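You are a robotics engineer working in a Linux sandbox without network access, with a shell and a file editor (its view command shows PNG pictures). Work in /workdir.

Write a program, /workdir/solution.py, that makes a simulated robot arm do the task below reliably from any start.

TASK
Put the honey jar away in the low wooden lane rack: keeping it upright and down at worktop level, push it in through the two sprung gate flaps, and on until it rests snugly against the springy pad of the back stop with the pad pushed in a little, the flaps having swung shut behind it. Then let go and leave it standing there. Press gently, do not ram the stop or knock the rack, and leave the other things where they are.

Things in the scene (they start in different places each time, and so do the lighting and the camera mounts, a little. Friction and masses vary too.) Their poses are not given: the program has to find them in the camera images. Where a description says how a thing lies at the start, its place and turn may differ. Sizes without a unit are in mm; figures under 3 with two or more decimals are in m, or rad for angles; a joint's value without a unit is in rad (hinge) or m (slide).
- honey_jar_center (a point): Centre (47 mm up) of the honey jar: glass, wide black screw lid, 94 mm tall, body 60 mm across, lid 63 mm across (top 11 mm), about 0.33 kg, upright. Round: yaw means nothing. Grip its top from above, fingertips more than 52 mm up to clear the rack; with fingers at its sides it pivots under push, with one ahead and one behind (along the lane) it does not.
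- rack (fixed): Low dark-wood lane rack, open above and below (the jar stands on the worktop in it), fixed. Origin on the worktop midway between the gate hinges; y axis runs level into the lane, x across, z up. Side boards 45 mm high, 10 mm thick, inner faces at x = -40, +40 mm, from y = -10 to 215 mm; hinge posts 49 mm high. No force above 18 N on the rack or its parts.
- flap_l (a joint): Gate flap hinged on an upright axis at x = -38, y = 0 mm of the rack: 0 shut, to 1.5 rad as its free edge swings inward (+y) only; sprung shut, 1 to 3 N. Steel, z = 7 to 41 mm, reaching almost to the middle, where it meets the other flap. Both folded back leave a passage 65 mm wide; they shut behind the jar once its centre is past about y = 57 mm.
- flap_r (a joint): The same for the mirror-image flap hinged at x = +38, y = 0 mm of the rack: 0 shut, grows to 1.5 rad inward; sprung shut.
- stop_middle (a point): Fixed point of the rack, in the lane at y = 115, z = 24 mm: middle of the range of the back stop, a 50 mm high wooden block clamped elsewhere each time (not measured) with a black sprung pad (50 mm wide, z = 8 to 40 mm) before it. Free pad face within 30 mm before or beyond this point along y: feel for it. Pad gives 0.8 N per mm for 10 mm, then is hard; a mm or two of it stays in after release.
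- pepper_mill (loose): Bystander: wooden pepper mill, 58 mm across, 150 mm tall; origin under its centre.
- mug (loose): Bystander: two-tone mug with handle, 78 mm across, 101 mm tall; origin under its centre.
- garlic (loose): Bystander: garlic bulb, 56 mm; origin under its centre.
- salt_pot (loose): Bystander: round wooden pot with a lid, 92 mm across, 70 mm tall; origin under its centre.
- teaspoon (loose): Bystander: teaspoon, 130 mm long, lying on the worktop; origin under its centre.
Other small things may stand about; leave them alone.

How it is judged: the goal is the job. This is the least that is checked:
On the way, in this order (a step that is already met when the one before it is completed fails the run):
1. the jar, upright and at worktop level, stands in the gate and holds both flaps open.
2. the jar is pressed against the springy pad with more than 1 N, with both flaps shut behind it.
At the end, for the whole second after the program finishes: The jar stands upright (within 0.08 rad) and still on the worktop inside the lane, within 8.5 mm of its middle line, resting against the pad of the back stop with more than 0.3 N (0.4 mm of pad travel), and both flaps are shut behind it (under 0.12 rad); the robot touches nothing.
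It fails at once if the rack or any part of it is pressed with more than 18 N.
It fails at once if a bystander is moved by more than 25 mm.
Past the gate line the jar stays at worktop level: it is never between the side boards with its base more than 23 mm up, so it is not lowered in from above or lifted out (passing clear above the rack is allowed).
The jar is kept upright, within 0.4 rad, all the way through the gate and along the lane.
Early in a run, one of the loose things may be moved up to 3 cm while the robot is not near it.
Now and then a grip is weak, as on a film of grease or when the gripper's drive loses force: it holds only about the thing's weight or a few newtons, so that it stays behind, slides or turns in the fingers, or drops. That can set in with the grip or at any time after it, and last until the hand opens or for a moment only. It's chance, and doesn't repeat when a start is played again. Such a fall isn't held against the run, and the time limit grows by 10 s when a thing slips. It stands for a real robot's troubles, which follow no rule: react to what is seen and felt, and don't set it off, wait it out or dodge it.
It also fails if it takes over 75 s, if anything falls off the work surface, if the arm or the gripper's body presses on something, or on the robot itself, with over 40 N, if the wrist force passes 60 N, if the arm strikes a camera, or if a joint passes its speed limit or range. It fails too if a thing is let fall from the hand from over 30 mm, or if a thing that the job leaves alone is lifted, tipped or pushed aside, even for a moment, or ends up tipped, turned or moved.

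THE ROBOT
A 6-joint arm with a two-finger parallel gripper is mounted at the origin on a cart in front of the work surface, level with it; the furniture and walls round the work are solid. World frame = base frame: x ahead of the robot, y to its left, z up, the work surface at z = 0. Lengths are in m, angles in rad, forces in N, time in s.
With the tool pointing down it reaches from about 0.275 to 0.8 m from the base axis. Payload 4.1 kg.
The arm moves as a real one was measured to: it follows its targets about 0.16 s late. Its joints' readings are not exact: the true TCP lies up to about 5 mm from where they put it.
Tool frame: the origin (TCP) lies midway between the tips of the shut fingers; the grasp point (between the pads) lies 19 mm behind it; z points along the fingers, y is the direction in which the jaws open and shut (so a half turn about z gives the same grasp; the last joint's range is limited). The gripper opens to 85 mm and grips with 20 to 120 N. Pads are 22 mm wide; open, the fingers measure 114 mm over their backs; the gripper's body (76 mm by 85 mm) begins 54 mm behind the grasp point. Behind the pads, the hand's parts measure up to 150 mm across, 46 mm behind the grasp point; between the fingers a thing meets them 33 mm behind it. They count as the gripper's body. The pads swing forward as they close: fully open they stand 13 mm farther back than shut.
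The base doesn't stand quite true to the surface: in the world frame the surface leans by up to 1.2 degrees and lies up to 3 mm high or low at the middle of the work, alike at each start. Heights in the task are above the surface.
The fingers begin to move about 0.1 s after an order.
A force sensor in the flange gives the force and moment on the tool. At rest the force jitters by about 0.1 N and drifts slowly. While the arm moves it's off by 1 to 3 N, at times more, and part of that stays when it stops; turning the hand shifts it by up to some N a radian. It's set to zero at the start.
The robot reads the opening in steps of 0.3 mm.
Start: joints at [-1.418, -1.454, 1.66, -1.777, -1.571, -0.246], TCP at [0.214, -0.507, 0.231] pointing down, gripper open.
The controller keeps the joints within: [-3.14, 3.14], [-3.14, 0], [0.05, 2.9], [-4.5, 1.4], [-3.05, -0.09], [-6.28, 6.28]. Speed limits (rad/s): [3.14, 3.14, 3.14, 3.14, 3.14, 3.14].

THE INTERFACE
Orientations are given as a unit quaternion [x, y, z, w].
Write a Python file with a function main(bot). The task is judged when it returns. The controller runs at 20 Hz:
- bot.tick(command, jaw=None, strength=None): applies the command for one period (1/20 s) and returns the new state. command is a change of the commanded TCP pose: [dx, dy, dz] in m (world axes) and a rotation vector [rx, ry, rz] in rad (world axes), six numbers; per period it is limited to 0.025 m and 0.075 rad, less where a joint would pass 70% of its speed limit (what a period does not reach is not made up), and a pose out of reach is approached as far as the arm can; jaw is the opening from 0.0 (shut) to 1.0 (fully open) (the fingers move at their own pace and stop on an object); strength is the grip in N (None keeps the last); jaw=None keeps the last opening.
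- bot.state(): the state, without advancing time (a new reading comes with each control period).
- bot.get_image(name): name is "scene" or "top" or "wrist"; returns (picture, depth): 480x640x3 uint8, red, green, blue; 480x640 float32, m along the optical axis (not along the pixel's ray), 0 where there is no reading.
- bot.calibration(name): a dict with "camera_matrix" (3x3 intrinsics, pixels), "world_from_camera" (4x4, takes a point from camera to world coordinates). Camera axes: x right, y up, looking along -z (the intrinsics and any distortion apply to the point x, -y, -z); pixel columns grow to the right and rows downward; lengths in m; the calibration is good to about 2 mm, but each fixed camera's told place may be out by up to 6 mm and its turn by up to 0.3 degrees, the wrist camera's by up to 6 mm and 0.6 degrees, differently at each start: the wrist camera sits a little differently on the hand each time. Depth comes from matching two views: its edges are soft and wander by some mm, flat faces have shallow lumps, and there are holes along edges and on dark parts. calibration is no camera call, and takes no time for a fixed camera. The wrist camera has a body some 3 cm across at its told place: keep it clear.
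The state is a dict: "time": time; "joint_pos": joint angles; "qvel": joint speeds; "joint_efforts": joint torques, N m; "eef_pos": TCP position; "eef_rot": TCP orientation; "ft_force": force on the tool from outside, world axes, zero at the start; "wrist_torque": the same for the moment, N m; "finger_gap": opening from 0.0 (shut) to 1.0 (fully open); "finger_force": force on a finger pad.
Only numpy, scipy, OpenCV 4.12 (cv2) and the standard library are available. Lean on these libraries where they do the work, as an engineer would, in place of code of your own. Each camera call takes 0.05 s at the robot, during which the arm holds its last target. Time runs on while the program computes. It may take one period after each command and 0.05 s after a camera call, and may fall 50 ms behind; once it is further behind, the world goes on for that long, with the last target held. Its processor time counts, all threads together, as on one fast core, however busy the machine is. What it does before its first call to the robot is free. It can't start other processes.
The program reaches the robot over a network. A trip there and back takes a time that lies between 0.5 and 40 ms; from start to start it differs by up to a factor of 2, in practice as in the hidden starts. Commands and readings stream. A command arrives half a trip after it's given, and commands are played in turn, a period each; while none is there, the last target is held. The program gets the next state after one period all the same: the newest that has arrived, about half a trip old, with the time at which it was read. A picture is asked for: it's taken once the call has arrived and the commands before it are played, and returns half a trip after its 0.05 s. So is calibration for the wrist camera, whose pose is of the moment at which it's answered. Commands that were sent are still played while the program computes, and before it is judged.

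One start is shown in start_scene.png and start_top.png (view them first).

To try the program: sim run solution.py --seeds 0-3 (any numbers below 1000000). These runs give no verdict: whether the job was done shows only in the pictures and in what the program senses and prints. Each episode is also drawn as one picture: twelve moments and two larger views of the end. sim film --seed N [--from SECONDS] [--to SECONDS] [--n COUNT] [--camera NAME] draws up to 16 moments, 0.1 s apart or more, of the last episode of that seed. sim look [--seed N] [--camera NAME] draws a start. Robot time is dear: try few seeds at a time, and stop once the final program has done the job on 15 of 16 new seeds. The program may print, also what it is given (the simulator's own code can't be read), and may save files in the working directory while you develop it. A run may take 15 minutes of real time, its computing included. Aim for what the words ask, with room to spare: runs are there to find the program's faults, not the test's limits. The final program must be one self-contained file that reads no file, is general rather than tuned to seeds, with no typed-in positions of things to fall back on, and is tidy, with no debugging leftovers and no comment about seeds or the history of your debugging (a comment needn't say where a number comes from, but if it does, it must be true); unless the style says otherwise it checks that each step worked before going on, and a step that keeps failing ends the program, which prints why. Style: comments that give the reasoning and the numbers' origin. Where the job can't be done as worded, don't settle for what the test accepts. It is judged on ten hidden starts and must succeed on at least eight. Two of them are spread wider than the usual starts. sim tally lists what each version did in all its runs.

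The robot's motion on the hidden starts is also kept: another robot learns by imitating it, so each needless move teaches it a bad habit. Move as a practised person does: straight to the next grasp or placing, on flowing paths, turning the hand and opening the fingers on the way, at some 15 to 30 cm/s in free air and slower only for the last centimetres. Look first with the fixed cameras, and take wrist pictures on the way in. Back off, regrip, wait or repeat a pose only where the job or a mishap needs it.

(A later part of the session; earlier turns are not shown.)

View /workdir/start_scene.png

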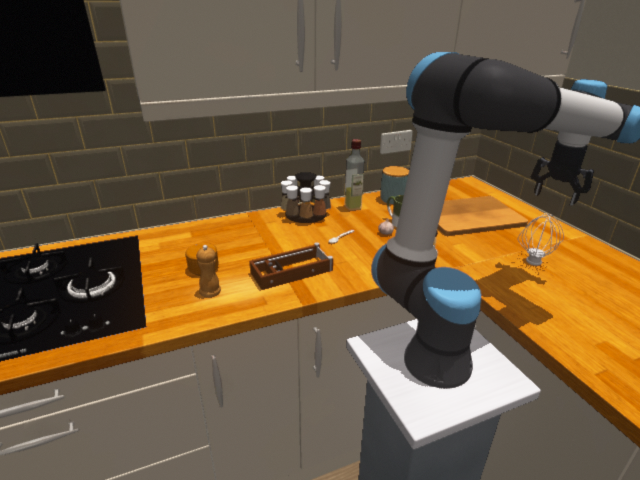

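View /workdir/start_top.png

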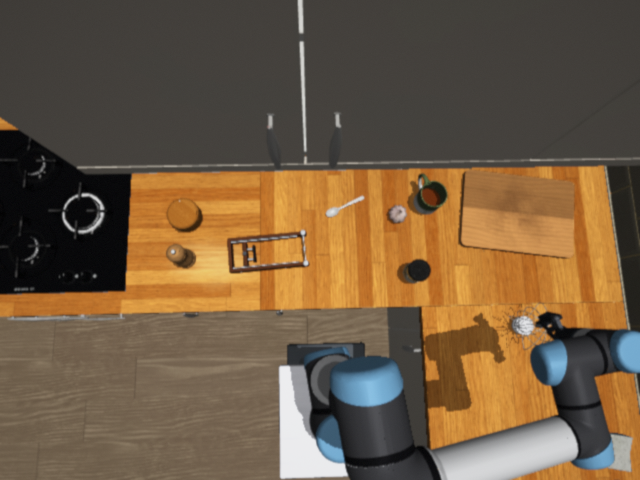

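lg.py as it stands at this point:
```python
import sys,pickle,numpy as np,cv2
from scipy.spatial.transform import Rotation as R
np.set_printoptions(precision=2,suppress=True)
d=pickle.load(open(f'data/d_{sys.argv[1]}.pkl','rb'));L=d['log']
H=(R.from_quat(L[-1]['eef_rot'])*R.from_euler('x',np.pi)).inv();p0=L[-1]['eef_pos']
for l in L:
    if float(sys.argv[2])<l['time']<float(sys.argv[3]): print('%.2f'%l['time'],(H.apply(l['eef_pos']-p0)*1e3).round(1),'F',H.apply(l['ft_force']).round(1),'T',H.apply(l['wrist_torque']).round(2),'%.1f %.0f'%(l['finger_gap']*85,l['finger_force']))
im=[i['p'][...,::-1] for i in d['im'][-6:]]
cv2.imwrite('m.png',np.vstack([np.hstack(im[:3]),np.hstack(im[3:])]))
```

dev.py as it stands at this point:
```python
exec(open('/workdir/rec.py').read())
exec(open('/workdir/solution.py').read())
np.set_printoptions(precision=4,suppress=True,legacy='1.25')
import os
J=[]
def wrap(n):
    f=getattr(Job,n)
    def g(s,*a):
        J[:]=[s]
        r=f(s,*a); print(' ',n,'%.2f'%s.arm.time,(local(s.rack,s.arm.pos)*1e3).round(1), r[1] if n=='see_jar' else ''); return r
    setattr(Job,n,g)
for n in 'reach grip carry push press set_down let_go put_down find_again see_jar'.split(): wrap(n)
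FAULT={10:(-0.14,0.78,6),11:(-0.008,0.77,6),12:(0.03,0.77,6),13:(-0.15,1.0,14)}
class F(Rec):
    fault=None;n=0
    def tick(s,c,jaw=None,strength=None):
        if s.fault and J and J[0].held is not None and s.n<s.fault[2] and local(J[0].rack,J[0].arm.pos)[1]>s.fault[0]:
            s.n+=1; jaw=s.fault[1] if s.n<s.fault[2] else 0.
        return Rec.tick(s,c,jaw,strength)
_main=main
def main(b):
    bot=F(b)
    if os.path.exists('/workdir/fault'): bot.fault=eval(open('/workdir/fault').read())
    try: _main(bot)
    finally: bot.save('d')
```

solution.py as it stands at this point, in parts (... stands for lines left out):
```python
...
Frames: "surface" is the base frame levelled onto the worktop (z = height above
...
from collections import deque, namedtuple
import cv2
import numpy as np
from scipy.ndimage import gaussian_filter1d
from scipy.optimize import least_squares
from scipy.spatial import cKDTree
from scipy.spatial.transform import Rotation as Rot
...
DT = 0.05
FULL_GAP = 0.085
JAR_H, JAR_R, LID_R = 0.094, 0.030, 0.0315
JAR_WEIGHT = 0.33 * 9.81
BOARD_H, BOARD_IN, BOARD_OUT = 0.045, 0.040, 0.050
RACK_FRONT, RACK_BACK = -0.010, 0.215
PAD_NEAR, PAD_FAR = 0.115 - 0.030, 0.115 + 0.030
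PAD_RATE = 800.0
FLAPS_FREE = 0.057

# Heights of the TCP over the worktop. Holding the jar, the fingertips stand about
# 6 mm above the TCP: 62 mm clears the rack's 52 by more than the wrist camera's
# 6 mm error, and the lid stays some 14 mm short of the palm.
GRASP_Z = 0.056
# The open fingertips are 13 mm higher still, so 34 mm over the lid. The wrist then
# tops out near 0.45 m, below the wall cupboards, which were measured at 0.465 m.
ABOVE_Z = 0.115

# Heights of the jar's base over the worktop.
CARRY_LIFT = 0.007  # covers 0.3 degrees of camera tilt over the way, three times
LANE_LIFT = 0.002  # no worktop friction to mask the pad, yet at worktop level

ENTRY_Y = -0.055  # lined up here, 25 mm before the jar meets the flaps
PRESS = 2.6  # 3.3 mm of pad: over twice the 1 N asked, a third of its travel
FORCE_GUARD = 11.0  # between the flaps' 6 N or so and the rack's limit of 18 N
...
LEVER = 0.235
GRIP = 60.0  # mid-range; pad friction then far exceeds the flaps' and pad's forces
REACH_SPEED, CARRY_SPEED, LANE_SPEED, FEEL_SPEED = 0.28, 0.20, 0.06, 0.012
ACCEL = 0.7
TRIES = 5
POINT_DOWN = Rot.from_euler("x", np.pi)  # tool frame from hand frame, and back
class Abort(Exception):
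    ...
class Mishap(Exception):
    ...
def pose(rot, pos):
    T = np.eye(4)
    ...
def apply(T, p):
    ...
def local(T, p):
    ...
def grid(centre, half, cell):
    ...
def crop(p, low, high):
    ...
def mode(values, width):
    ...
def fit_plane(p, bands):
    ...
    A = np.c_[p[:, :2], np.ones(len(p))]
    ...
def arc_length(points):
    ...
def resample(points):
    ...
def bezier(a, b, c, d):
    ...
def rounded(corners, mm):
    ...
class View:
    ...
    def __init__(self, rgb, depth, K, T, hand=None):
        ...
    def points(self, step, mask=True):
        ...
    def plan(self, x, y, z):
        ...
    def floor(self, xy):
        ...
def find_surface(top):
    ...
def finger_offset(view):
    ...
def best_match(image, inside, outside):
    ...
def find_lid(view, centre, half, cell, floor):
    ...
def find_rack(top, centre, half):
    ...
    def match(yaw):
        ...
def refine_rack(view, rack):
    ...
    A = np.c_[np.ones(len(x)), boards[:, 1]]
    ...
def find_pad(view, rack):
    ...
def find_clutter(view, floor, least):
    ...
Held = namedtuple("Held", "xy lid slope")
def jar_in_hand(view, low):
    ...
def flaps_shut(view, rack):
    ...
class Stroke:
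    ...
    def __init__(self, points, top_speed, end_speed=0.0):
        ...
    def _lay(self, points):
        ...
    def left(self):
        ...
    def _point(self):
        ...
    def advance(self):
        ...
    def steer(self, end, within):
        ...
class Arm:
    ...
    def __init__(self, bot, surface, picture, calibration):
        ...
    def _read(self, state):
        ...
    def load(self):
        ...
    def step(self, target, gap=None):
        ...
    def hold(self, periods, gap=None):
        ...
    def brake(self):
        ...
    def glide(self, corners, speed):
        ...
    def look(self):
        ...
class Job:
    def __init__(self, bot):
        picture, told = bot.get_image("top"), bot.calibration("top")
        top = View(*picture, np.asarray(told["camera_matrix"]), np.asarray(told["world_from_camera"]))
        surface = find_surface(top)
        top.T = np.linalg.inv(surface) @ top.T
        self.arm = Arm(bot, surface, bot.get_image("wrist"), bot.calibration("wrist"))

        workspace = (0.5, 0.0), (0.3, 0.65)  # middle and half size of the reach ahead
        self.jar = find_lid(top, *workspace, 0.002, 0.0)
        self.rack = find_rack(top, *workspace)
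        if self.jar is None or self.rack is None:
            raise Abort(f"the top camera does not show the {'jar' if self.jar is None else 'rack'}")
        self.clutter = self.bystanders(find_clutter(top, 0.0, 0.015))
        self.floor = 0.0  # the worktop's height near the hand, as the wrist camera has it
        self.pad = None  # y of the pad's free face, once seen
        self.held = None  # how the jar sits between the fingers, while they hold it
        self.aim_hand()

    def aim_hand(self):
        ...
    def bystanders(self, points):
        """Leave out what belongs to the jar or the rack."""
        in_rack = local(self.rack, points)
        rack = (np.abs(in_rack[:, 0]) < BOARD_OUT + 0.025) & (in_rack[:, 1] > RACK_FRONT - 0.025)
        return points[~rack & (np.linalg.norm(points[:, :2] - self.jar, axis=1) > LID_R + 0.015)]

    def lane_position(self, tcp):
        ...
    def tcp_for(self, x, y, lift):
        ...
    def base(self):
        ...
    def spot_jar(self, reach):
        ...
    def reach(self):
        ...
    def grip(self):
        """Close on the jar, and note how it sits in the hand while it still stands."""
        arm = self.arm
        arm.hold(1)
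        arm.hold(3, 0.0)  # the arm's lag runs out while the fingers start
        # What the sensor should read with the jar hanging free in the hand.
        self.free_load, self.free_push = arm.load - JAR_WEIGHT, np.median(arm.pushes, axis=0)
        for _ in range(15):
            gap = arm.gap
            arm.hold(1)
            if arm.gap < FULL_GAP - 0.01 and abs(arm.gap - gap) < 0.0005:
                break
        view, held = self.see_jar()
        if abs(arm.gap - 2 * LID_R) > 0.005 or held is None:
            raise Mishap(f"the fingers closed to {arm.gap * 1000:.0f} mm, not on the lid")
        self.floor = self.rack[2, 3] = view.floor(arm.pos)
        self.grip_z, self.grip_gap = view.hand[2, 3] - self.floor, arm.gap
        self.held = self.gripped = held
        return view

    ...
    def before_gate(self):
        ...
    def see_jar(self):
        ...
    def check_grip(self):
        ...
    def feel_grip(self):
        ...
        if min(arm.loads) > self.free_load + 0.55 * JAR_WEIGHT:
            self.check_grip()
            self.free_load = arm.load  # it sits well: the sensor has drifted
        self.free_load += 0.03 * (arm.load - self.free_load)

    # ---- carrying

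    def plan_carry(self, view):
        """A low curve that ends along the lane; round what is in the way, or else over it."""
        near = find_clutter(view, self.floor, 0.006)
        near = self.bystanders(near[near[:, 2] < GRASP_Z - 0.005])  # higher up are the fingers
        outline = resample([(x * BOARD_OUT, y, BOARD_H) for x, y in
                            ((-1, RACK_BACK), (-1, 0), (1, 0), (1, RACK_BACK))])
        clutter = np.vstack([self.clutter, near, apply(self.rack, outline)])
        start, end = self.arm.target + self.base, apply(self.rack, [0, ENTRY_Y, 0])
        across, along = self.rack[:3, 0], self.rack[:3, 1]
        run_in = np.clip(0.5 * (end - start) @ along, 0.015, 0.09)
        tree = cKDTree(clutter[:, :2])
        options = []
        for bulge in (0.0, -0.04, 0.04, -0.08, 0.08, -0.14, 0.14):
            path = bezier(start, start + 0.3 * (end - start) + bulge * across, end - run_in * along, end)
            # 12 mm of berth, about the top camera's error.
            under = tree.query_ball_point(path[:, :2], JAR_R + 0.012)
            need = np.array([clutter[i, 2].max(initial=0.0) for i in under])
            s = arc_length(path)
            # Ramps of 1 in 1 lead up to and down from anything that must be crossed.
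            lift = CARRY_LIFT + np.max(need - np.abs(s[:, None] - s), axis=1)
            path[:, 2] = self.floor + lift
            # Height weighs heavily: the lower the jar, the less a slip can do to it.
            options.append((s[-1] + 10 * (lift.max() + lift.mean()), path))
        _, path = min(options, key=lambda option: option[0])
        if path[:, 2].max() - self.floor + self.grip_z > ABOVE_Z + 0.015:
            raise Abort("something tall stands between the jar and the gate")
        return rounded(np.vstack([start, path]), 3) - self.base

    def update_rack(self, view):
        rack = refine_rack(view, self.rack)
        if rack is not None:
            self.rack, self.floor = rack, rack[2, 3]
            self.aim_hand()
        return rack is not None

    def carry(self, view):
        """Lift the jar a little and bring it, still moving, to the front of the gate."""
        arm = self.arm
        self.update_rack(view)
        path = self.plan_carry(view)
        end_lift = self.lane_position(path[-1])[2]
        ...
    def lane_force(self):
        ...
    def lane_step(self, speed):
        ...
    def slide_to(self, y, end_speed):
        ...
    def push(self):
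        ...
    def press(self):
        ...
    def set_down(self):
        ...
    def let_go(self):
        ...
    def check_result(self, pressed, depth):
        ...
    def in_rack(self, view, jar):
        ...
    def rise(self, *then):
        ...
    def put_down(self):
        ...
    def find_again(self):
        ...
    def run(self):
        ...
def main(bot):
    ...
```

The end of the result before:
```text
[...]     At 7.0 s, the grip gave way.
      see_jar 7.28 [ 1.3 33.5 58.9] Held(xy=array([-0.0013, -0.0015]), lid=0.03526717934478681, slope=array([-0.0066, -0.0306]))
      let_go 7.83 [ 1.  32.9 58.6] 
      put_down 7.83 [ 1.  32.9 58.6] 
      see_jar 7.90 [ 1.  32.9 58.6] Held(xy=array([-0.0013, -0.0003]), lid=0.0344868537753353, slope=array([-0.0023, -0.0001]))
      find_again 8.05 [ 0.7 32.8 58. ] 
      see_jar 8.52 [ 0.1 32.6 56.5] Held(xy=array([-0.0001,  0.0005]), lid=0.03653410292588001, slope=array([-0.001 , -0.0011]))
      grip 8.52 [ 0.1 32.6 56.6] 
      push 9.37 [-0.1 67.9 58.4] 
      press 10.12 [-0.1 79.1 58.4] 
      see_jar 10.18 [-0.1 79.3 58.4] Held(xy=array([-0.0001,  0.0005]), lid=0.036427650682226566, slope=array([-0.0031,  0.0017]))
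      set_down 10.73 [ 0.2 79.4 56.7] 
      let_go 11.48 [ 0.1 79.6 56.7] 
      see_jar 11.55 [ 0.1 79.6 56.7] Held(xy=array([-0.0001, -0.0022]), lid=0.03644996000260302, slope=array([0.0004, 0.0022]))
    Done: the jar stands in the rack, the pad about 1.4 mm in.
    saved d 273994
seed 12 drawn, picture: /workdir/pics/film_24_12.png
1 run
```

```bash
cd /workdir; python3 lg.py 270459 8.9 11.2 | awk 'NR%2'; echo "(-0.19,1.0,1)" > fault; python3 - <<'E'
s=open('dev.py').read()
s=s.replace("        return Rec.tick(s,c,jaw,strength)","""        return Rec.tick(s,c,jaw,strength)
class G(Rec):
    n=0
    def tick(s,c,jaw=None,strength=None):
        # leave the jar behind: open, hop the hand 7 cm away behind the program's back, close on nothing
        if J and J[0].held is not None and s.n==0:
            s.n=1
            for k in range(8): Rec.tick(s,np.zeros(6),1.0)
            for k in range(10): Rec.tick(s,[0,0,.006,0,0,0]); J[0].arm.target[2]+=.006
            for k in range(10): Rec.tick(s,[0,.009,0,0,0,0]); J[0].arm.target[1]+=.009
            for k in range(14): Rec.tick(s,[0,0,-.004,0,0,0],0.); J[0].arm.target[2]-=.004
            for k in range(4): Rec.tick(s,np.zeros(6))
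            c=np.zeros(6); J[0].arm.target-=J[0].arm.velocity*DT
        return Rec.tick(s,c,jaw,strength)""").replace("bot=F(b)","bot=G(b)")
open('dev2.py','w').write(s)
E
rm fault; sim run dev2.py --seeds 13 | cut -c1-150
cat > t.py <<'E'
import pickle,types,time
exec(open('solution.py').read())
np.set_printoptions(precision=3,suppress=True)
find_clutter=lambda *a:np.zeros((0,3))
def disc(c,r,h):
    x,y=grid(c,(r,r),.005);m=np.hypot(x-c[0],y-c[1])<r;return np.c_[x[m],y[m],np.full(m.sum(),h)]
for jar,cl in [((.5,-.25),disc((.56,-.1),.028,.05)),((.5,-.25),disc((.52,-.1),.028,.05)),((.5,-.25),disc((.5,-.1),.04,.1)),((.5,-.25),disc((.53,.0),.012,.012)),((.38,.0),disc((.8,.0),.012,.012)),((.38,.08),disc((.8,.0),.012,.012)),((.5,.03),disc((.8,.0),.012,.012))]:
    j=Job.__new__(Job);j.rack=pose(Rot.identity(),[.5,.1,0]);j.jar=np.array(jar);j.floor=0;j.clutter=cl;j.grip_z=.056;j.held=Held(np.zeros(2),0,0)
    j.arm=types.SimpleNamespace(target=np.r_[jar,.056],goal_rot=POINT_DOWN);t=time.time()
    try: p=j.plan_carry(None)
    except Abort as e: print(e);continue
    dt=time.time()-t;st=Stroke(p,.2,.06);n=0
    while st.left>0: st.advance();n+=1
    print(jar,'x',p[:,0].min().round(3),p[:,0].max().round(3),'lift',(p[:,2].max()-.056).round(3),'clear',(cKDTree(cl[:,:2]).query(p[:,:2])[0].min()-.03).round(3),'T',n*DT,round(dt,3))
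E
python3 t.py
python3 - <<'E'
import glob,pickle,numpy as np
exec(open('/workdir/solution.py').read())
d=np.load(sorted(glob.glob('/workdir/data/cap*'))[4])
for n in('scene','top'):
    p=View(d[n+'_p'],d[n+'_z'],d[n+'_K'],d[n+'_T']).points(1);q=p[(np.hypot(p[:,0]-.2136,p[:,1]+.5068)<.04)&(p[:,2]<.7)];print(n,'wrist top over TCP',np.percentile(q[:,2],98)-.2313)
    if n=='scene':
        q=p[(p[:,0]>.5)&(p[:,0]<.6)&(p[:,2]>.4)&(abs(p[:,1]-.3)<.1)];print(np.percentile(q[:,2],[.2,1]),np.percentile(q[:,0],[1,50]))
E
```

```text
8.94 [   1.8 -115.7  -57.9] F [2.4 0.4 0.5] T [-0.08 -0.19  0.01] 61.5 64
9.10 [   0.6 -112.8  -56.9] F [ 2.   0.2 -2.7] T [ 0.05  0.   -0.01] 61.5 64
9.20 [   0.3 -109.7  -56.5] F [ 2.5 -0.4 -2. ] T [ 0.   -0.   -0.01] 61.5 64
9.30 [   0.2 -104.8  -56.2] F [ 1.8  0.7 -2.4] T [ 0.02 -0.01 -0.  ] 61.5 64
9.40 [  0.1 -99.2 -56.1] F [ 1.8  0.6 -2.8] T [-0.15 -0.02  0.01] 61.5 64
9.50 [  0.  -93.4 -56.1] F [ 2.4 -1.  -3.6] T [-0.4   0.05  0.01] 61.5 57
9.60 [  0.  -87.5 -56. ] F [ 1.9 -0.7 -2.3] T [-0.48 -0.05  0.01] 61.5 57
9.70 [  0.  -81.6 -56. ] F [ 1.8 -2.5 -2.7] T [-0.79  0.08 -0.01] 61.5 57
9.80 [  0.1 -75.7 -56. ] F [ 2.5 -4.5 -2.1] T [-1.27 -0.22  0.04] 61.5 57
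9.90 [  0.1 -69.7 -56. ] F [ 2.1 -3.8 -2. ] T [-1.02 -0.24  0.03] 61.5 57
10.00 [  0.1 -63.7 -56. ] F [ 2.5 -2.5 -3.1] T [-1.12 -0.25 -0.01] 61.5 57
10.10 [  0.1 -57.6 -56. ] F [ 2.6 -0.6 -2. ] T [-0.72 -0.   -0.01] 61.5 56
10.20 [ -0.1 -51.7 -56.1] F [ 1.  -4.1 -2.4] T [-1.26  0.33  0.01] 61.5 56
10.37 [ -0.  -42.2 -56. ] F [ 1.2 -0.5 -3.3] T [-0.44  0.11 -0.  ] 61.5 55
10.47 [ -0.  -38.3 -56. ] F [ 1.9 -0.4 -2.7] T [-0.49  0.07  0.  ] 61.5 55
10.57 [  0.  -33.2 -56. ] F [ 2.4 -1.1 -3. ] T [-0.5  -0.02  0.01] 61.5 55
10.67 [  0.  -27.3 -55.9] F [ 1.9  0.2 -2.1] T [-0.06  0.    0.01] 61.5 55
10.77 [  0.  -21.3 -55.9] F [ 2.1  1.2 -3. ] T [ 0.26 -0.02 -0.01] 61.5 54
10.87 [  0.1 -15.5 -55.8] F [ 1.8  0.5 -2.1] T [ 0.09 -0.01 -0.01] 61.5 54
10.97 [  0.1 -10.5 -55.8] F [2.4 1.6 0. ] T [0.35 0.13 0.02] 61.5 65
11.07 [  0.1  -7.1 -55.8] F [1.7 0.3 0.2] T [-0.05  0.02  0.01] 61.5 66
seed 13: ran (17.82 s, 0.3 s of it while the program computed)
  peaks (forces smoothed over 0.04 s; joint_speed as a share of its limit): {'wrist_N': 8.54, 'joint_speed': 0.29}
  printed:
      reach 2.56 [  10.4 -345.4   59.7] 
      see_jar 3.02 [  10.7 -345.7   54.9] Held(xy=array([-0.0013, -0.0015]), lid=0.03762776743564988, slope=array([ 0.0104, -0.0165]))
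      grip 3.02 [  10.7 -345.7   55.7] 
    At 5.4 s, the grip gave way.
      put_down 5.58 [  -2.  -256.4   62. ] 
      see_jar 5.64 [  -2.  -256.4   62.3] None
      reach 8.54 [  10.6 -346.6   62. ] 
      find_again 8.54 [  10.6 -346.6   62. ] 
      see_jar 9.01 [  10.9 -346.9   57.8] Held(xy=array([-0.0015, -0.0008]), lid=0.03558988435012604, slope=array([ 0.0097, -0.0173]))
      grip 9.01 [  10.9 -346.9   57.8] 
      see_jar 10.53 [   2.7 -119.4   66.2] Held(xy=array([-0.0015, -0.0013]), lid=0.035574916637425395, slope=array([ 0.0106, -0.0173]))
      carry 10.93 [  0.7 -66.   66.4] 
      see_jar 11.18 [  1.4 -48.3  63.1] Held(xy=array([-0.0014, -0.0011]), lid=0.03557194441120673, slope=array([ 0.0093, -0.0168]))
      see_jar 12.39 [ 1.3 21.7 61.2] Held(xy=array([-0.0021, -0.0007]), lid=0.0355191651104806, slope=array([ 0.0069, -0.0173]))
      push 12.99 [ 1.3 52.8 61.2] 
      press 13.74 [ 1.3 63.8 61.2] 
      see_jar 13.80 [ 1.3 63.9 61.2] Held(xy=array([-0.0021, -0.0006]), lid=0.035553710317206985, slope=array([ 0.0073, -0.0164]))
      set_down 14.80 [ 1.6 64.  57.8] 
      let_go 15.60 [ 1.4 64.2 59.5] 
      see_jar 15.66 [ 1.4 64.2 59.5] Held(xy=array([-0.0019, -0.0031]), lid=0.03387783727549899, slope=array([ 0.011 , -0.0115]))
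    Done: the jar stands in the rack, the pad about 1.5 mm in.
    saved d 293262
seed 13 drawn, picture: /workdir/pics/film_25_13.png
1 run
(0.5, -0.25) x 0.482 0.5 lift 0.007 clear 0.02 T 1.85 0.004
(0.5, -0.25) x 0.438 0.5 lift 0.057 clear 0.011 T 2.6500000000000004 0.003
something tall stands between the jar and the gate
(0.5, -0.25) x 0.5 0.5 lift 0.019 clear -0.007 T 2.0500000000000003 0.003
(0.38, 0.0) x 0.38 0.5 lift 0.007 clear 0.265 T 1.0 0.003
(0.38, 0.08) x 0.38 0.5 lift 0.007 clear 0.265 T 1.0 0.003
(0.5, 0.03) x 0.5 0.5 lift 0.007 clear 0.264 T 0.30000000000000004 0.003
scene wrist top over TCP 0.32137444271401167
[0.45081568 0.45705116] [0.56326434 0.56934748]
top wrist top over TCP 0.3048722834642091
```

```bash
cd /workdir; python3 - <<'E'
s=open('solution.py').read()
def rep(a,b):
    global s
    assert s.count(a)==1,(a,s.count(a)); s=s.replace(a,b)
rep('''# The open fingertips are 13 mm higher still, so 34 mm over the lid. The wrist then
# tops out near 0.45 m, below the wall cupboards, which were measured at 0.465 m.
ABOVE_Z = 0.115''','''# Open, the fingertips stand 13 mm above the TCP, so here 29 mm over the lid. The
# wrist tops out 0.32 m above the TCP, which keeps it below the wall cupboards'
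# underside at about 0.46 m (both measured with the scene camera).
ABOVE_Z = 0.110''')
rep('''        self.clutter = self.bystanders(find_clutter(top, 0.0, 0.015))
''','''        self.clutter = self.bystanders(find_clutter(top, 0.0, 0.015))
        self.top = top
''')
rep("> LID_R + 0.015)]","> LID_R + 0.02)]")
a=s.index("    def plan_carry"); b=s.index("    def update_rack")
s=s[:a]+'''    def plan_carry(self, view):
        """A low curve that ends along the lane; round what is in the way, or else over it."""
        near = find_clutter(view, self.floor, 0.006)  # fresh, in case a thing has been moved
        near = near[near[:, 2] < GRASP_Z - 0.005]  # higher up are the fingers
        outline = resample([(x * BOARD_OUT, y, BOARD_H) for x, y in
                            ((-1, RACK_BACK), (-1, 0), (1, 0), (1, RACK_BACK))])
        clutter = np.vstack([self.bystanders(np.vstack([self.clutter, near])), apply(self.rack, outline)])
        tree = cKDTree(clutter[:, :2])

        start, end = self.arm.target + self.base, apply(self.rack, [0, ENTRY_Y, 0])
        across, along = self.rack[:3, 0], self.rack[:3, 1]
        run_in = np.clip(0.5 * (end - start) @ along, 0.015, 0.09)
        direct = bezier(start, start + 0.3 * (end - start), end - run_in * along, end)
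        swerve = np.sin(np.linspace(0, np.pi, len(direct)))[:, None] ** 2 * across
        options = []
        for aside in np.arange(-6, 7) * 0.02:
            path = direct + aside * swerve
            rim = path + np.sign(aside) * JAR_R * across
            if aside and np.any(self.top.plan(rim[:, 0], rim[:, 1], 0.0)[1] < -0.05):
                continue  # no detours over the worktop's edge
            s = arc_length(path)
            # A berth of 12 mm, about the top camera's error; less only as a last resort.
            for berth, penalty in ((0.012, 0.0), (0.004, 0.3)):
                under = tree.query_ball_point(path[:, :2], JAR_R + berth)
                need = np.array([clutter[i, 2].max(initial=0.0) for i in under])
                # Ramps of 1 in 1 lead up to and down from anything that must be crossed.
                lift = CARRY_LIFT + np.max(need - np.abs(s[:, None] - s), axis=1)
                # Height weighs heavily: the lower the jar, the less a slip can do to it.
                cost = s[-1] + penalty + 10 * (lift.max() + lift.mean())
                options.append((cost, np.c_[path[:, :2], self.floor + lift]))
        _, path = min(options, key=lambda option: option[0])
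        if path[:, 2].max() - self.floor + self.grip_z > ABOVE_Z + 0.015:
            raise Abort("something tall stands between the jar and the gate")
        return rounded(np.vstack([start, path]), 3) - self.base

'''+s[b:]
rep('''        self.held = self.gripped = held
''','''        self.held = self.gripped = held
        self.jar = apply(view.hand, [*held.xy, 0.0])[:2]
''')
rep('''        self.held = None  # how the jar sits between the fingers, while they hold it
''','''        self.held = None  # how the jar sits between the fingers, while they hold it
        self.give = 0.0  # how far the jar has yielded sideways from the lane's middle
''')
open('solution.py','w').write(s)
E
sed -i 's/j.floor=0;/j.floor=0;j.top=types.SimpleNamespace(plan=lambda x,y,z:(0,np.where(x<.3,-1,0)));/' t.py; python3 t.py; cat solution.py
```

```text
(0.5, -0.25) x 0.48 0.5 lift 0.007 clear 0.026 T 1.85 0.009
(0.5, -0.25) x 0.44 0.5 lift 0.007 clear 0.023 T 2.0 0.009
(0.5, -0.25) x 0.4 0.5 lift 0.007 clear 0.019 T 2.2 0.009
(0.5, -0.25) x 0.48 0.5 lift 0.019 clear -0.004 T 2.0500000000000003 0.007
(0.38, 0.0) x 0.38 0.5 lift 0.007 clear 0.265 T 1.0 0.007
(0.38, 0.08) x 0.38 0.5 lift 0.007 clear 0.265 T 1.0 0.007
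(0.5, 0.03) x 0.5 0.5 lift 0.007 clear 0.264 T 0.30000000000000004 0.008
"""Put the honey jar away in the lane rack.

The top camera gives the worktop's plane and rough places of jar and rack. The
wrist camera refines both on the way in. The jar is gripped from above with one
finger ahead and one behind, carried just clear of the worktop, pushed through
the gate and pressed a few mm into the pad, which is confirmed by feel. It is set
down and the fingers are eased open, so that the pad cannot flick it away.

Frames: "surface" is the base frame levelled onto the worktop (z = height above
it); "rack" is as in the task; "hand" has its origin at the TCP, z up, y along the
jaws' travel and x towards the wrist camera. Units are m, rad, N and s.
"""
from collections import deque, namedtuple

import cv2
import numpy as np
from scipy.ndimage import gaussian_filter1d
from scipy.optimize import least_squares
from scipy.spatial import cKDTree
from scipy.spatial.transform import Rotation as Rot

cv2.setNumThreads(1)  # the processor time of all threads counts

# Given in the task.
DT = 0.05
FULL_GAP = 0.085
JAR_H, JAR_R, LID_R = 0.094, 0.030, 0.0315
JAR_WEIGHT = 0.33 * 9.81
BOARD_H, BOARD_IN, BOARD_OUT = 0.045, 0.040, 0.050
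RACK_FRONT, RACK_BACK = -0.010, 0.215
PAD_NEAR, PAD_FAR = 0.115 - 0.030, 0.115 + 0.030
PAD_RATE = 800.0
FLAPS_FREE = 0.057

# Heights of the TCP over the worktop. Holding the jar, the fingertips stand about
# 6 mm above the TCP: 62 mm clears the rack's 52 by more than the wrist camera's
# 6 mm error, and the lid stays some 14 mm short of the palm.
GRASP_Z = 0.056
# Open, the fingertips stand 13 mm above the TCP, so here 29 mm over the lid. The
# wrist tops out 0.32 m above the TCP, which keeps it below the wall cupboards'
# underside at about 0.46 m (both measured with the scene camera).
ABOVE_Z = 0.110

# Heights of the jar's base over the worktop.
CARRY_LIFT = 0.007  # covers 0.3 degrees of camera tilt over the way, three times
LANE_LIFT = 0.002  # no worktop friction to mask the pad, yet at worktop level

ENTRY_Y = -0.055  # lined up here, 25 mm before the jar meets the flaps
PRESS = 2.6  # 3.3 mm of pad: over twice the 1 N asked, a third of its travel
FORCE_GUARD = 11.0  # between the flaps' 6 N or so and the rack's limit of 18 N
# Level forces on the jar are read from the wrist's moment, which in motion is about
# five times quieter than its force. The lever was measured against the pad's spring.
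LEVER = 0.235
GRIP = 60.0  # mid-range; pad friction then far exceeds the flaps' and pad's forces

REACH_SPEED, CARRY_SPEED, LANE_SPEED, FEEL_SPEED = 0.28, 0.20, 0.06, 0.012
ACCEL = 0.7
TRIES = 5

POINT_DOWN = Rot.from_euler("x", np.pi)  # tool frame from hand frame, and back


class Abort(Exception):
    """The job cannot go on."""


class Mishap(Exception):
    """A step went wrong in a way that a fresh grip can put right."""


# ---------------------------------------------------------------- geometry

def pose(rot, pos):
    T = np.eye(4)
    T[:3, :3], T[:3, 3] = rot.as_matrix(), pos
    return T


def apply(T, p):
    return np.asarray(p, float) @ T[:3, :3].T + T[:3, 3]


def local(T, p):
    return (np.asarray(p, float) - T[:3, 3]) @ T[:3, :3]


def grid(centre, half, cell):
    x, y = (np.arange(c - h, c + h, cell) for c, h in zip(centre, half))
    return np.meshgrid(x, y, indexing="ij")


def crop(p, low, high):
    return p[np.all((p > low) & (p < high), axis=1)]


def mode(values, width):
    """Middle and head count of the densest window: finds a face among stray points."""
    if len(values) == 0:
        return np.nan, 0
    v = np.sort(values)
    count = np.searchsorted(v, v + width) - np.arange(len(v))
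    i = np.argmax(count)
    return np.median(v[i:i + count[i]]), count[i]


def fit_plane(p, bands):
    """z = w . (x, y, 1), fitted to the points within ever narrower bands round it."""
    A = np.c_[p[:, :2], np.ones(len(p))]
    w = np.array([0.0, 0.0, mode(p[:, 2], bands[0])[0]])
    for band in bands:
        near = np.abs(A @ w - p[:, 2]) < band
        w = np.linalg.lstsq(A[near], p[near, 2], rcond=None)[0]
    return w


def arc_length(points):
    return np.r_[0.0, np.cumsum(np.linalg.norm(np.diff(points, axis=0), axis=1))]


def resample(points):
    """The same path with a point about every mm."""
    points = np.asarray(points, float)
    s = arc_length(points)
    at = np.linspace(0.0, s[-1], max(int(s[-1] / 0.001), 2) + 1)
    return np.column_stack([np.interp(at, s, c) for c in points.T])


def bezier(a, b, c, d):
    u = np.linspace(0.0, 1.0, 60)[:, None]
    return (1 - u) ** 3 * a + 3 * u * (1 - u) * ((1 - u) * b + u * c) + u ** 3 * d


def rounded(corners, mm):
    """A path through the corners, blurred over so many mm; its ends stay put."""
    n = 4 * mm
    padded = np.pad(resample(corners), ((n, n), (0, 0)), "reflect", reflect_type="odd")
    return gaussian_filter1d(padded, mm, axis=0)[n:-n]


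# ---------------------------------------------------------------- seeing

class View:
    """One picture, with the pose T of its camera and that of the hand."""

    def __init__(self, rgb, depth, K, T, hand=None):
        self.rgb, self.depth, self.K, self.T, self.hand = rgb, depth, K, T, hand

    def points(self, step, mask=True):
        v, u = np.nonzero(((self.depth > 0) & mask)[::step, ::step])
        u, v, K = u * step, v * step, self.K
        z = self.depth[v, u]
        return apply(self.T, np.c_[(u - K[0, 2]) / K[0, 0] * z, (K[1, 2] - v) / K[1, 1] * z, -z])

    def plan(self, x, y, z):
        """Brightness and height (NaN in holes) seen towards each point of a level grid."""
        c = local(self.T, np.dstack(np.broadcast_arrays(x, y, z)))
        u = (self.K[0, 2] - self.K[0, 0] * c[..., 0] / c[..., 2]).astype(np.float32)
        v = (self.K[1, 2] + self.K[1, 1] * c[..., 1] / c[..., 2]).astype(np.float32)
        d = cv2.remap(self.depth, u, v, cv2.INTER_NEAREST)
        height = self.T[2, 3] + (z - self.T[2, 3]) * d / -c[..., 2]
        colour = cv2.remap(self.rgb, u, v, cv2.INTER_LINEAR, borderValue=(255, 255, 255))
        return colour.max(axis=2), np.where(d > 0, height, np.nan)

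    def floor(self, xy):
        """Height at which this picture shows the worktop at xy."""
        p = crop(self.points(6) - [*xy[:2], 0], (-0.15, -0.15, -0.03), (0.15, 0.15, 0.03))
        if len(p) < 100:
            raise Abort("the wrist camera does not see the worktop")
        return fit_plane(p, (0.005, 0.003, 0.002))[2]


def find_surface(top):
    """Pose of the surface frame, from the worktop within the arm's reach."""
    p = top.points(4)
    p = p[(p[:, 0] > 0.275) & (np.hypot(p[:, 0], p[:, 1]) < 0.8) & (np.abs(p[:, 2]) < 0.03)]
    w = fit_plane(p, (0.02, 0.01, 0.005, 0.004))
    return pose(Rot.from_rotvec([w[1], -w[0], 0.0]), [0.0, 0.0, w[2]])


def finger_offset(view):
    """The wrist camera's mounting error, from where it shows the open fingers.

    The view is in the tool frame. The pads' inner faces must lie evenly about
    y = 0, and their sides (pads are 22 mm wide) at x = 11 mm.
    """
    p = crop(view.points(1), (-0.025, -0.07, -0.043), (0.025, 0.07, -0.025))
    faces, sides = [], []
    for sign in (-1, 1):
        finger = p[p[:, 1] * sign > 0.025]
        face, _ = mode(finger[:, 1], 0.001)
        behind = (finger[:, 1] - face) * sign
        faces.append(face)
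        sides.append(mode(finger[(behind > 0.0015) & (behind < 0.0055), 0], 0.0015)[0])
    offset = np.array([np.mean(sides) - 0.011, np.mean(faces), 0.0])
    # Beyond what the told 6 mm and 0.6 degrees allow, it is a misreading.
    return offset if np.linalg.norm(offset) < 0.011 else np.zeros(3)


def best_match(image, inside, outside):
    """Where the image best fills one mask and leaves the other empty (score up to 1)."""
    kernel = (inside / inside.sum() - outside / outside.sum()).astype(np.float32)
    scores = cv2.filter2D(image.astype(np.float32), -1, kernel, borderType=cv2.BORDER_CONSTANT)
    _, score, _, (j, i) = cv2.minMaxLoc(scores)
    return score, (i, j)


def find_lid(view, centre, half, cell, floor):
    """The jar's xy or None. Its lid is the only dark, full disc 94 mm up."""
    x, y = grid(centre, half, cell)
    bright, height = view.plan(x, y, floor + JAR_H)
    # The black lid leaves holes in the depth, so holes count as lid.
    lid = (bright < 120) & ~(np.abs(height - floor - JAR_H) > 0.012)
    n = int(0.044 / cell)
    r = np.hypot(*np.mgrid[-n:n + 1, -n:n + 1]) * cell
    score, at = best_match(lid, r < LID_R, (r >= LID_R) & (r < n * cell))
    return np.array([x[at], y[at]]) if score > 0.55 else None


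def find_rack(top, centre, half):
    """The rack's pose or None: its U of boards is matched at every heading."""
    cell, middle = 0.004, (RACK_FRONT + RACK_BACK) / 2
    x, y = grid(centre, half, cell)
    _, height = top.plan(x, y, BOARD_H)
    raised = (height > 0.02) & (height < 0.06)
    kx, ky = np.mgrid[-34:35, -34:35] * cell

    def match(yaw):
        a = np.abs(kx * np.cos(yaw) + ky * np.sin(yaw))
        b = ky * np.cos(yaw) - kx * np.sin(yaw) + middle
        whole = (a < BOARD_OUT) & (b > RACK_FRONT) & (b < RACK_BACK)
        wood = whole & ((a > BOARD_IN) | (b > RACK_BACK - 0.01))
        # The lane is always bare up to the pad's range: this tells gate from back.
        bare = (a < 0.03) & (b > 0.012) & (b < PAD_NEAR - 0.01)
        beside = (a > 0.056) & (a < 0.066) & (b > 0) & (b < 0.2)
        return *best_match(raised, wood, bare | beside), yaw

    _, _, yaw = max(map(match, np.radians(np.arange(-180, 180, 6))))
    score, at, yaw = max(map(match, yaw + np.radians(np.arange(-4, 4.1, 1))))
    turn = Rot.from_euler("z", yaw)
    return pose(turn, [x[at], y[at], 0.0] - turn.apply([0, middle, 0])) if score > 0.5 else None


def refine_rack(view, rack):
    """The rack's pose corrected by a wrist picture from before the shut gate, or None.

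    Depth smears at edges but is good on faces turned to the camera: the far board's
    inner face, the near board's outer face and the front of the flaps. They are
    taken between 10 and 28 mm up, below the steel rails on the boards.
    """
    rack = rack.copy()
    rack[2, 3] = view.floor(view.hand[:3, 3])
    side = np.sign(view.hand[:3, 0] @ rack[:3, 0])
    p = crop(local(rack, view.points(2)), (-0.08, -0.03, 0.010), (0.08, 0.2, 0.028))
    boards = p[p[:, 1] > 0.025]
    x = boards[:, 0] * side
    far, count = mode(x[np.abs(x + BOARD_IN) < 0.025], 0.004)
    if count < 40:
        return None
    error = boards[:, 0] - side * np.where(x > far + BOARD_IN, BOARD_OUT, -BOARD_IN)
    A = np.c_[np.ones(len(x)), boards[:, 1]]
    w = np.array([side * (far + BOARD_IN), 0.0])
    for band in (0.004, 0.002, 0.0015):
        near = np.abs(A @ w - error) < band
        if np.ptp(boards[near, 1]) > 0.04:  # a shorter piece tells no heading
            w = np.linalg.lstsq(A[near], error[near], rcond=None)[0]
    front, count = mode(p[(np.abs(p[:, 0] - w[0]) < 0.028) & (p[:, 1] < 0.025), 1], 0.003)
    dy = front + 0.0015 if count > 25 else 0.0  # the flaps are about 3 mm thick
    return rack @ pose(Rot.from_euler("z", -w[1]), [w[0], dy, 0.0])


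def find_pad(view, rack):
    """The y of the pad's face in the rack frame, or None."""
    p = crop(local(rack, view.points(2)),
             (-0.018, PAD_NEAR - 0.008, 0.013), (0.018, PAD_FAR + 0.008, 0.035))
    face, count = mode(p[:, 1], 0.003)
    if count < 30:
        return None
    # The block's face shows some 24 mm behind the pad's; of two faces take the first.
    before, count = mode(p[p[:, 1] < face - 0.012, 1], 0.003)
    return before if count >= 30 else face


def find_clutter(view, floor, least):
    """Points on things that stand on the worktop or lie flat on it."""
    kernel = np.ones((3, 3), np.uint8)
    # Smeared depth edges hang in the air; they would pass for things.
    solid = cv2.morphologyEx(view.depth, cv2.MORPH_GRADIENT, kernel) < least
    raised = view.points(3, solid) - [0, 0, floor]
    raised = raised[(raised[:, 2] > least) & (raised[:, 2] < 0.2)]
    # A teaspoon is too flat for the depth, but it is pale against the wood.
    pale = cv2.inRange(cv2.cvtColor(view.rgb, cv2.COLOR_RGB2HSV), (0, 0, 110), (180, 50, 255))
    flat = view.points(2, pale > 0) - [0, 0, floor]
    flat = flat[np.abs(flat[:, 2]) < 0.015]
    flat[:, 2] = 0.012
    return np.vstack([raised, flat])


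# The jar as the hand frame sees it: the middle of its body, the height of its lid
# and the lid's slope along x and y.
Held = namedtuple("Held", "xy lid slope")


def jar_in_hand(view, low):
    """Measure the jar between the fingers from its lid and its side; None if it is gone.

    Of the side, a 20 mm band is used that starts at the height low over its base.
    """
    p = crop(local(view.hand, view.points(2)), (-0.03, -0.035, -0.08), (0.06, 0.035, 0.05))
    top = crop(p, (-0.015, -0.015, 0.005), (0.02, 0.015, 0.05))
    if len(top) < 150:
        return None
    w = fit_plane(top, (0.006, 0.003, 0.002))
    z = w[2] - JAR_H + low
    xy = np.zeros(2)
    for _ in range(3):  # an arc that is cut off unevenly biases the fit, so recentre it
        side = crop(p, (0.005, xy[1] - 0.021, z), (0.05, xy[1] + 0.021, z + 0.02))[:, :2]
        if len(side) < 15:
            return None
        fit = least_squares(lambda c: np.linalg.norm(side - c, axis=1) - JAR_R,
                            [np.median(side[:, 0]) - JAR_R, xy[1]], loss="soft_l1", f_scale=0.001)
        xy = fit.x
    # The glass is faceted by about 1 mm; a much worse fit is not the jar.
    return Held(xy, w[2], w[:2]) if np.median(np.abs(fit.fun)) < 0.002 else None


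def flaps_shut(view, rack):
    """False if, seen from inside the lane, either flap stands in from the gate line."""
    p = crop(local(rack, view.points(2)), (-0.025, -0.012, 0.02), (0.025, 0.02, 0.044))
    halves = [mode(p[p[:, 0] * sign > 0, 1], 0.003) for sign in (-1, 1)]
    # Shut, the inner face reads 1.5 to 3 mm. A flap hidden by a finger is not judged.
    return all(y < 0.006 for y, count in halves if count >= 40)


# ---------------------------------------------------------------- moving

class Stroke:
    """Runs along a path, slowing for bends and for its end."""

    def __init__(self, points, top_speed, end_speed=0.0):
        self.top_speed, self.end_speed, self.speed = top_speed, end_speed, 0.0
        self._lay(points)

    def _lay(self, points):
        self.points = resample(points)
        self.s = arc_length(self.points)
        self.at = 0.0
        ds = max(self.s[-1] / (len(self.s) - 1), 1e-6)
        bend = np.linalg.norm(np.gradient(np.gradient(self.points, axis=0), axis=0), axis=1) / ds ** 2
< truncated lines 356-538 >
... read with the jar hanging free in the hand.
        self.free_load, self.free_push = arm.load - JAR_WEIGHT, np.median(arm.pushes, axis=0)
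        for _ in range(15):
            gap = arm.gap
            arm.hold(1)
            if arm.gap < FULL_GAP - 0.01 and abs(arm.gap - gap) < 0.0005:
                break
        view, held = self.see_jar()
        if abs(arm.gap - 2 * LID_R) > 0.005 or held is None:
            raise Mishap(f"the fingers closed to {arm.gap * 1000:.0f} mm, not on the lid")
        self.floor = self.rack[2, 3] = view.floor(arm.pos)
        self.grip_z, self.grip_gap = view.hand[2, 3] - self.floor, arm.gap
        self.held = self.gripped = held
        self.jar = apply(view.hand, [*held.xy, 0.0])[:2]
        return view

    # ---- watching the grip

    @property
    def before_gate(self):
        return local(self.rack, self.arm.pos)[1] < -JAR_R - 0.005

    def see_jar(self):
        """A wrist picture and the jar in it. Within the rack, the boards hide its foot."""
        view = self.arm.look()
        return view, jar_in_hand(view, 0.015 if self.before_gate else 0.052)

    def check_grip(self):
        """Take a wrist picture and make sure that the jar sits as it was gripped."""
        view, held = self.see_jar()
        if held is None:
            raise Mishap("the jar has left the fingers")
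        sunk = self.gripped.lid - held.lid
        tilt = np.linalg.norm(held.slope - self.gripped.slope)
        shift = np.linalg.norm(held.xy - self.gripped.xy)
        # Each limit is several times the scatter between pictures of a firm grip.
        if sunk > 0.0012 or tilt > 0.04 or shift > 0.003:
            raise Mishap(f"the jar slipped: {sunk * 1000:.1f} mm down, "
                         f"{shift * 1000:.1f} mm aside, {tilt:.2f} rad of tilt")
        if self.before_gate:
            self.held = held
        return view, held

    def feel_grip(self):
        """Each period: fingers giving way are a slip; lost weight calls for a look."""
        arm = self.arm
        if abs(arm.gap - self.grip_gap) > 0.002 or arm.squeeze < GRIP / 4:
            raise Mishap("the grip gave way")
        if arm.pos[2] - self.floor - self.grip_z < 0.0015:
            return  # not lifted yet
        if min(arm.loads) > self.free_load + 0.55 * JAR_WEIGHT:
            self.check_grip()
            self.free_load = arm.load  # it sits well: the sensor has drifted
        self.free_load += 0.03 * (arm.load - self.free_load)

    # ---- carrying

    def plan_carry(self, view):
        """A low curve that ends along the lane; round what is in the way, or else over it."""
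        near = find_clutter(view, self.floor, 0.006)  # fresh, in case a thing has been moved
        near = near[near[:, 2] < GRASP_Z - 0.005]  # higher up are the fingers
        outline = resample([(x * BOARD_OUT, y, BOARD_H) for x, y in
                            ((-1, RACK_BACK), (-1, 0), (1, 0), (1, RACK_BACK))])
        clutter = np.vstack([self.bystanders(np.vstack([self.clutter, near])), apply(self.rack, outline)])
        tree = cKDTree(clutter[:, :2])

        start, end = self.arm.target + self.base, apply(self.rack, [0, ENTRY_Y, 0])
        across, along = self.rack[:3, 0], self.rack[:3, 1]
        run_in = np.clip(0.5 * (end - start) @ along, 0.015, 0.09)
        direct = bezier(start, start + 0.3 * (end - start), end - run_in * along, end)
        swerve = np.sin(np.linspace(0, np.pi, len(direct)))[:, None] ** 2 * across
        options = []
        for aside in np.arange(-6, 7) * 0.02:
            path = direct + aside * swerve
            rim = path + np.sign(aside) * JAR_R * across
            if aside and np.any(self.top.plan(rim[:, 0], rim[:, 1], 0.0)[1] < -0.05):
                continue  # no detours over the worktop's edge
            s = arc_length(path)
            # A berth of 12 mm, about the top camera's error; less only as a last resort.
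            for berth, penalty in ((0.012, 0.0), (0.004, 0.3)):
                under = tree.query_ball_point(path[:, :2], JAR_R + berth)
                need = np.array([clutter[i, 2].max(initial=0.0) for i in under])
                # Ramps of 1 in 1 lead up to and down from anything that must be crossed.
                lift = CARRY_LIFT + np.max(need - np.abs(s[:, None] - s), axis=1)
                # Height weighs heavily: the lower the jar, the less a slip can do to it.
                cost = s[-1] + penalty + 10 * (lift.max() + lift.mean())
                options.append((cost, np.c_[path[:, :2], self.floor + lift]))
        _, path = min(options, key=lambda option: option[0])
        if path[:, 2].max() - self.floor + self.grip_z > ABOVE_Z + 0.015:
            raise Abort("something tall stands between the jar and the gate")
        return rounded(np.vstack([start, path]), 3) - self.base

    def update_rack(self, view):
        rack = refine_rack(view, self.rack)
        if rack is not None:
            self.rack, self.floor = rack, rack[2, 3]
            self.aim_hand()
        return rack is not None

    def carry(self, view):
        """Lift the jar a little and bring it, still moving, to the front of the gate."""
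        arm = self.arm
        self.update_rack(view)
        path = self.plan_carry(view)
        end_lift = self.lane_position(path[-1])[2]
        stroke = Stroke(path, CARRY_SPEED, LANE_SPEED)
        looked = stroke.left < 0.08
        while stroke.left > 0:
            arm.step(stroke.advance())
            self.feel_grip()
            if not looked and stroke.left < 0.055:
                looked = True
                self.update_rack(self.check_grip()[0])
                stroke.steer(self.tcp_for(0.0, ENTRY_Y, end_lift), stroke.left)

    # ---- in the lane

    def lane_force(self):
        """Force on the jar across the lane, and against its way in."""
        return (self.arm.pushes[-1] - self.free_push) @ self.rack[:2, :2] * [1, -1]

    def lane_step(self, speed):
        """One period along the lane, closing in on its middle line and on the height."""
        x, y, z = self.lane_position(self.arm.target)
        x += np.clip(0.5 * (self.give - x), -0.002, 0.002)
        z += np.clip(0.5 * (LANE_LIFT - z), -0.002, 0.002)
        self.arm.step(self.tcp_for(x, y + speed * DT, z))
        self.feel_grip()
        across, against = self.lane_force()
        if np.hypot(across, against) > FORCE_GUARD:
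            raise Mishap(f"the jar is caught in the rack ({np.hypot(across, against):.0f} N)")
        # The flaps jolt it sideways by 2 N or so; more is the wall, so yield to it.
        self.give += 0.0001 * (across - np.clip(across, -2.5, 2.5))
        return against

    def slide_to(self, y, end_speed):
        """Along the lane to y; returns the most resistance met."""
        arm, most = self.arm, 0.0
        while (left := y - self.lane_position(arm.target)[1]) > 0:
            speed = min(LANE_SPEED, max(arm.velocity @ self.rack[:3, 1], 0.0) + ACCEL * DT / 2,
                        np.sqrt(end_speed ** 2 + 0.3 * left))
            against = self.lane_step(speed)
            most = max(most, against)
            if against > 2.0 and self.lane_position(arm.pos)[1] > PAD_NEAR - JAR_R - 0.005:
                arm.brake()  # past the flaps, this is the pad, sooner than it was seen
                break
        return most

    def push(self):
        """Through the gate and on to just short of the pad."""
        arm = self.arm
        self.give = 0.0
        if self.before_gate:
            # The passage leaves 2.5 mm a side. Jar and boards are measured in the
            # same picture, so the errors of camera and arm cancel.
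            self.slide_to(ENTRY_Y + 0.01, LANE_SPEED)
            if not self.update_rack(self.check_grip()[0]):
                raise Mishap("the wrist camera does not find the rack's boards")
            self.slide_to(-JAR_R, LANE_SPEED)
            self.free_push = np.median(arm.pushes, axis=0)  # the jar itself lags 10 mm behind
            most = self.slide_to(0.025, LANE_SPEED)
            if most < 0.5:  # each flap takes 1 N or more
                raise Mishap("the flaps were not felt")
        if self.pad is None:
            view, _ = self.check_grip()
            self.floor = self.rack[2, 3] = view.floor(arm.pos)
            self.pad = find_pad(view, self.rack)
        # The picture only says where to slow down: contact has come up to 3 mm sooner.
        self.slide_to((self.pad or PAD_NEAR) - JAR_R - 0.004, FEEL_SPEED)

    def press(self):
        """Creep into the pad until it pushes back."""
        arm, felt, steady = self.arm, 0.0, 0
        while steady < 4:
            aim, now = self.lane_position(arm.target)[1], self.lane_position(arm.pos)[1]
            if aim > PAD_FAR - JAR_R + 0.010:
                raise Abort("no pad was felt within its range")
            # Once touching, count in the travel that the lagging arm has still to make.
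            coming = felt + PAD_RATE * (aim - now) if felt > 0.5 else 0.0
            # A near pad must be pressed deeper for the flaps to get by; it is hard at 8 N.
            enough = coming > (PRESS if aim > FLAPS_FREE + 0.003 else 6.0)
            steady = steady + 1 if enough else 0
            felt = self.lane_step(0.0 if enough else FEEL_SPEED)

    # ---- letting go

    def set_down(self):
        """Lower the jar until the worktop takes its weight."""
        arm = self.arm
        # Rubbing down the pad also bears on it, with up to the pressing force.
        touch, lowest = arm.load + JAR_WEIGHT + PRESS / 2, arm.target[2] - LANE_LIFT - 0.003
        arm.step(arm.target - [0, 0, LANE_LIFT / 3])
        while arm.loads[-1] < touch:
            if arm.target[2] < lowest:
                raise Mishap("the worktop was not felt under the jar")
            # Only 4 mm/s: the contact was measured to be stiff, over 10 N per mm.
            arm.step(arm.target - [0, 0, 0.004 * DT])
        arm.step(np.r_[arm.target[:2], arm.pos[2]])  # take back the lag's overrun

    def let_go(self):
        """Open slowly while the jar leans on a finger, then fully.

        Let go at once, the pad would flick the jar clear of itself. Led back at
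        7 mm/s, it stops where the worktop's friction holds the pad in.
        """
        arm = self.arm
        gap, calm = max(arm.gap, 2 * LID_R - 0.001), 0
        while calm < 2 and gap < FULL_GAP:
            gap += 0.0007
            arm.hold(1, gap)
            leaning = np.linalg.norm(arm.pushes[-1] - self.free_push) > 0.35
            calm = 0 if leaning or arm.squeeze > 3.0 else calm + 1
        arm.hold(4, FULL_GAP)
        self.held = None

    def check_result(self, pressed, depth):
        """With the hand still round it: is the jar standing against the pad, shut in?

        pressed is the jar's y in the rack while the pad was in by depth.
        """
        view, jar = self.see_jar()
        if jar is None or np.linalg.norm(jar.slope) > 0.06:
            raise Mishap("the jar is not standing upright")
        x, y, _ = self.in_rack(view, jar)
        depth -= pressed - y
        if abs(x) > 0.007 or depth < 0.0:
            raise Mishap("the jar is not resting against the middle of the pad")
        if not flaps_shut(view, self.rack):
            raise Mishap("the flaps have not shut")
        return depth

    def in_rack(self, view, jar):
        """The jar's place at the pad's height, which is 38 mm below where see_jar measures it."""
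        return local(self.rack, apply(view.hand, [*(jar.xy + 0.038 * jar.slope), 0.0]))

    def rise(self, *then):
        """Straight up until the fingers are clear of the lid, then through further points."""
        self.arm.glide([np.r_[self.arm.target[:2], self.floor + ABOVE_Z], *then], REACH_SPEED)
        self.arm.hold(3)

    # ---- after a mishap

    def put_down(self):
        """Stop, stand the jar where nothing will push it about, and open the hand."""
        arm = self.arm
        arm.brake()
        if not 0.05 < arm.gap < FULL_GAP - 0.005:
            # Open already, or shut on nothing: then opening might knock the jar over.
            self.held = None
            return
        if self.held is not None:
            x, y, lift = self.lane_position(arm.target)
            if abs(x) < BOARD_IN and -JAR_R - 0.008 < y < 0.015:
                # Half-open flaps would shove a loose jar out, so go back with them.
                arm.glide([self.tcp_for(x, ENTRY_Y + 0.005, lift)], LANE_SPEED)
                arm.hold(3)
            _, jar = self.see_jar()
            hanging = 0.0
            if jar is not None:  # a tilted jar lands sooner, on its rim
                hanging = lift - (self.gripped.lid - jar.lid) - JAR_R * np.linalg.norm(jar.slope)
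            if hanging > 0.001:
                arm.glide([arm.target - [0, 0, hanging - 0.0005]], LANE_SPEED)
                arm.hold(3)
        self.let_go()

    def find_again(self):
        """Bring the open fingers round the jar again, wherever it has come to stand."""
        arm = self.arm
        view, jar = self.see_jar()
        between = jar is not None and np.linalg.norm(jar.xy) < 0.015
        if between and np.linalg.norm(jar.slope) < 0.1 and arm.gap > 2 * LID_R + 0.005:
            self.jar = apply(view.hand, [*jar.xy, 0.0])[:2]
            grasp = np.r_[self.jar, view.floor(self.jar) + GRASP_Z]
            if np.linalg.norm(grasp - arm.target) > 0.0015:
                arm.glide([grasp], LANE_SPEED)
            return
        # The hand hides what is under and behind it; 70 mm back, the camera is over the spot.
        self.jar = arm.pos[:2]
        self.rise(np.r_[self.jar - 0.07 * view.hand[:2, 0], self.floor + ABOVE_Z + 0.03])
        if not self.spot_jar(0.15):
            raise Abort("no upright jar is to be seen; it may have fallen over")
        self.reach()

    def run(self):
        approach = self.reach
        for _ in range(TRIES):
            try:
                approach()
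                view = self.grip()
                x, y, _ = self.lane_position(self.arm.target)
                if abs(x) > 0.012 or y < ENTRY_Y - 0.005:
                    self.carry(view)
                self.push()
                self.press()
                pressed = self.in_rack(*self.check_grip())[1]
                depth = self.lane_force()[1] / PAD_RATE
                self.set_down()
                self.let_go()
                depth = self.check_result(pressed, depth)
                self.rise()
                print(f"Done: the jar stands in the rack, the pad about {depth * 1000:.1f} mm in.")
                return
            except Mishap as why:
                print(f"At {self.arm.time:.1f} s, {why}.")
                self.put_down()
                approach = self.find_again
        self.rise()
        raise Abort(f"{TRIES} tries went wrong")


def main(bot):
    try:
        Job(bot).run()
    except Abort as why:
        print(f"Stopped: {why}.")
```

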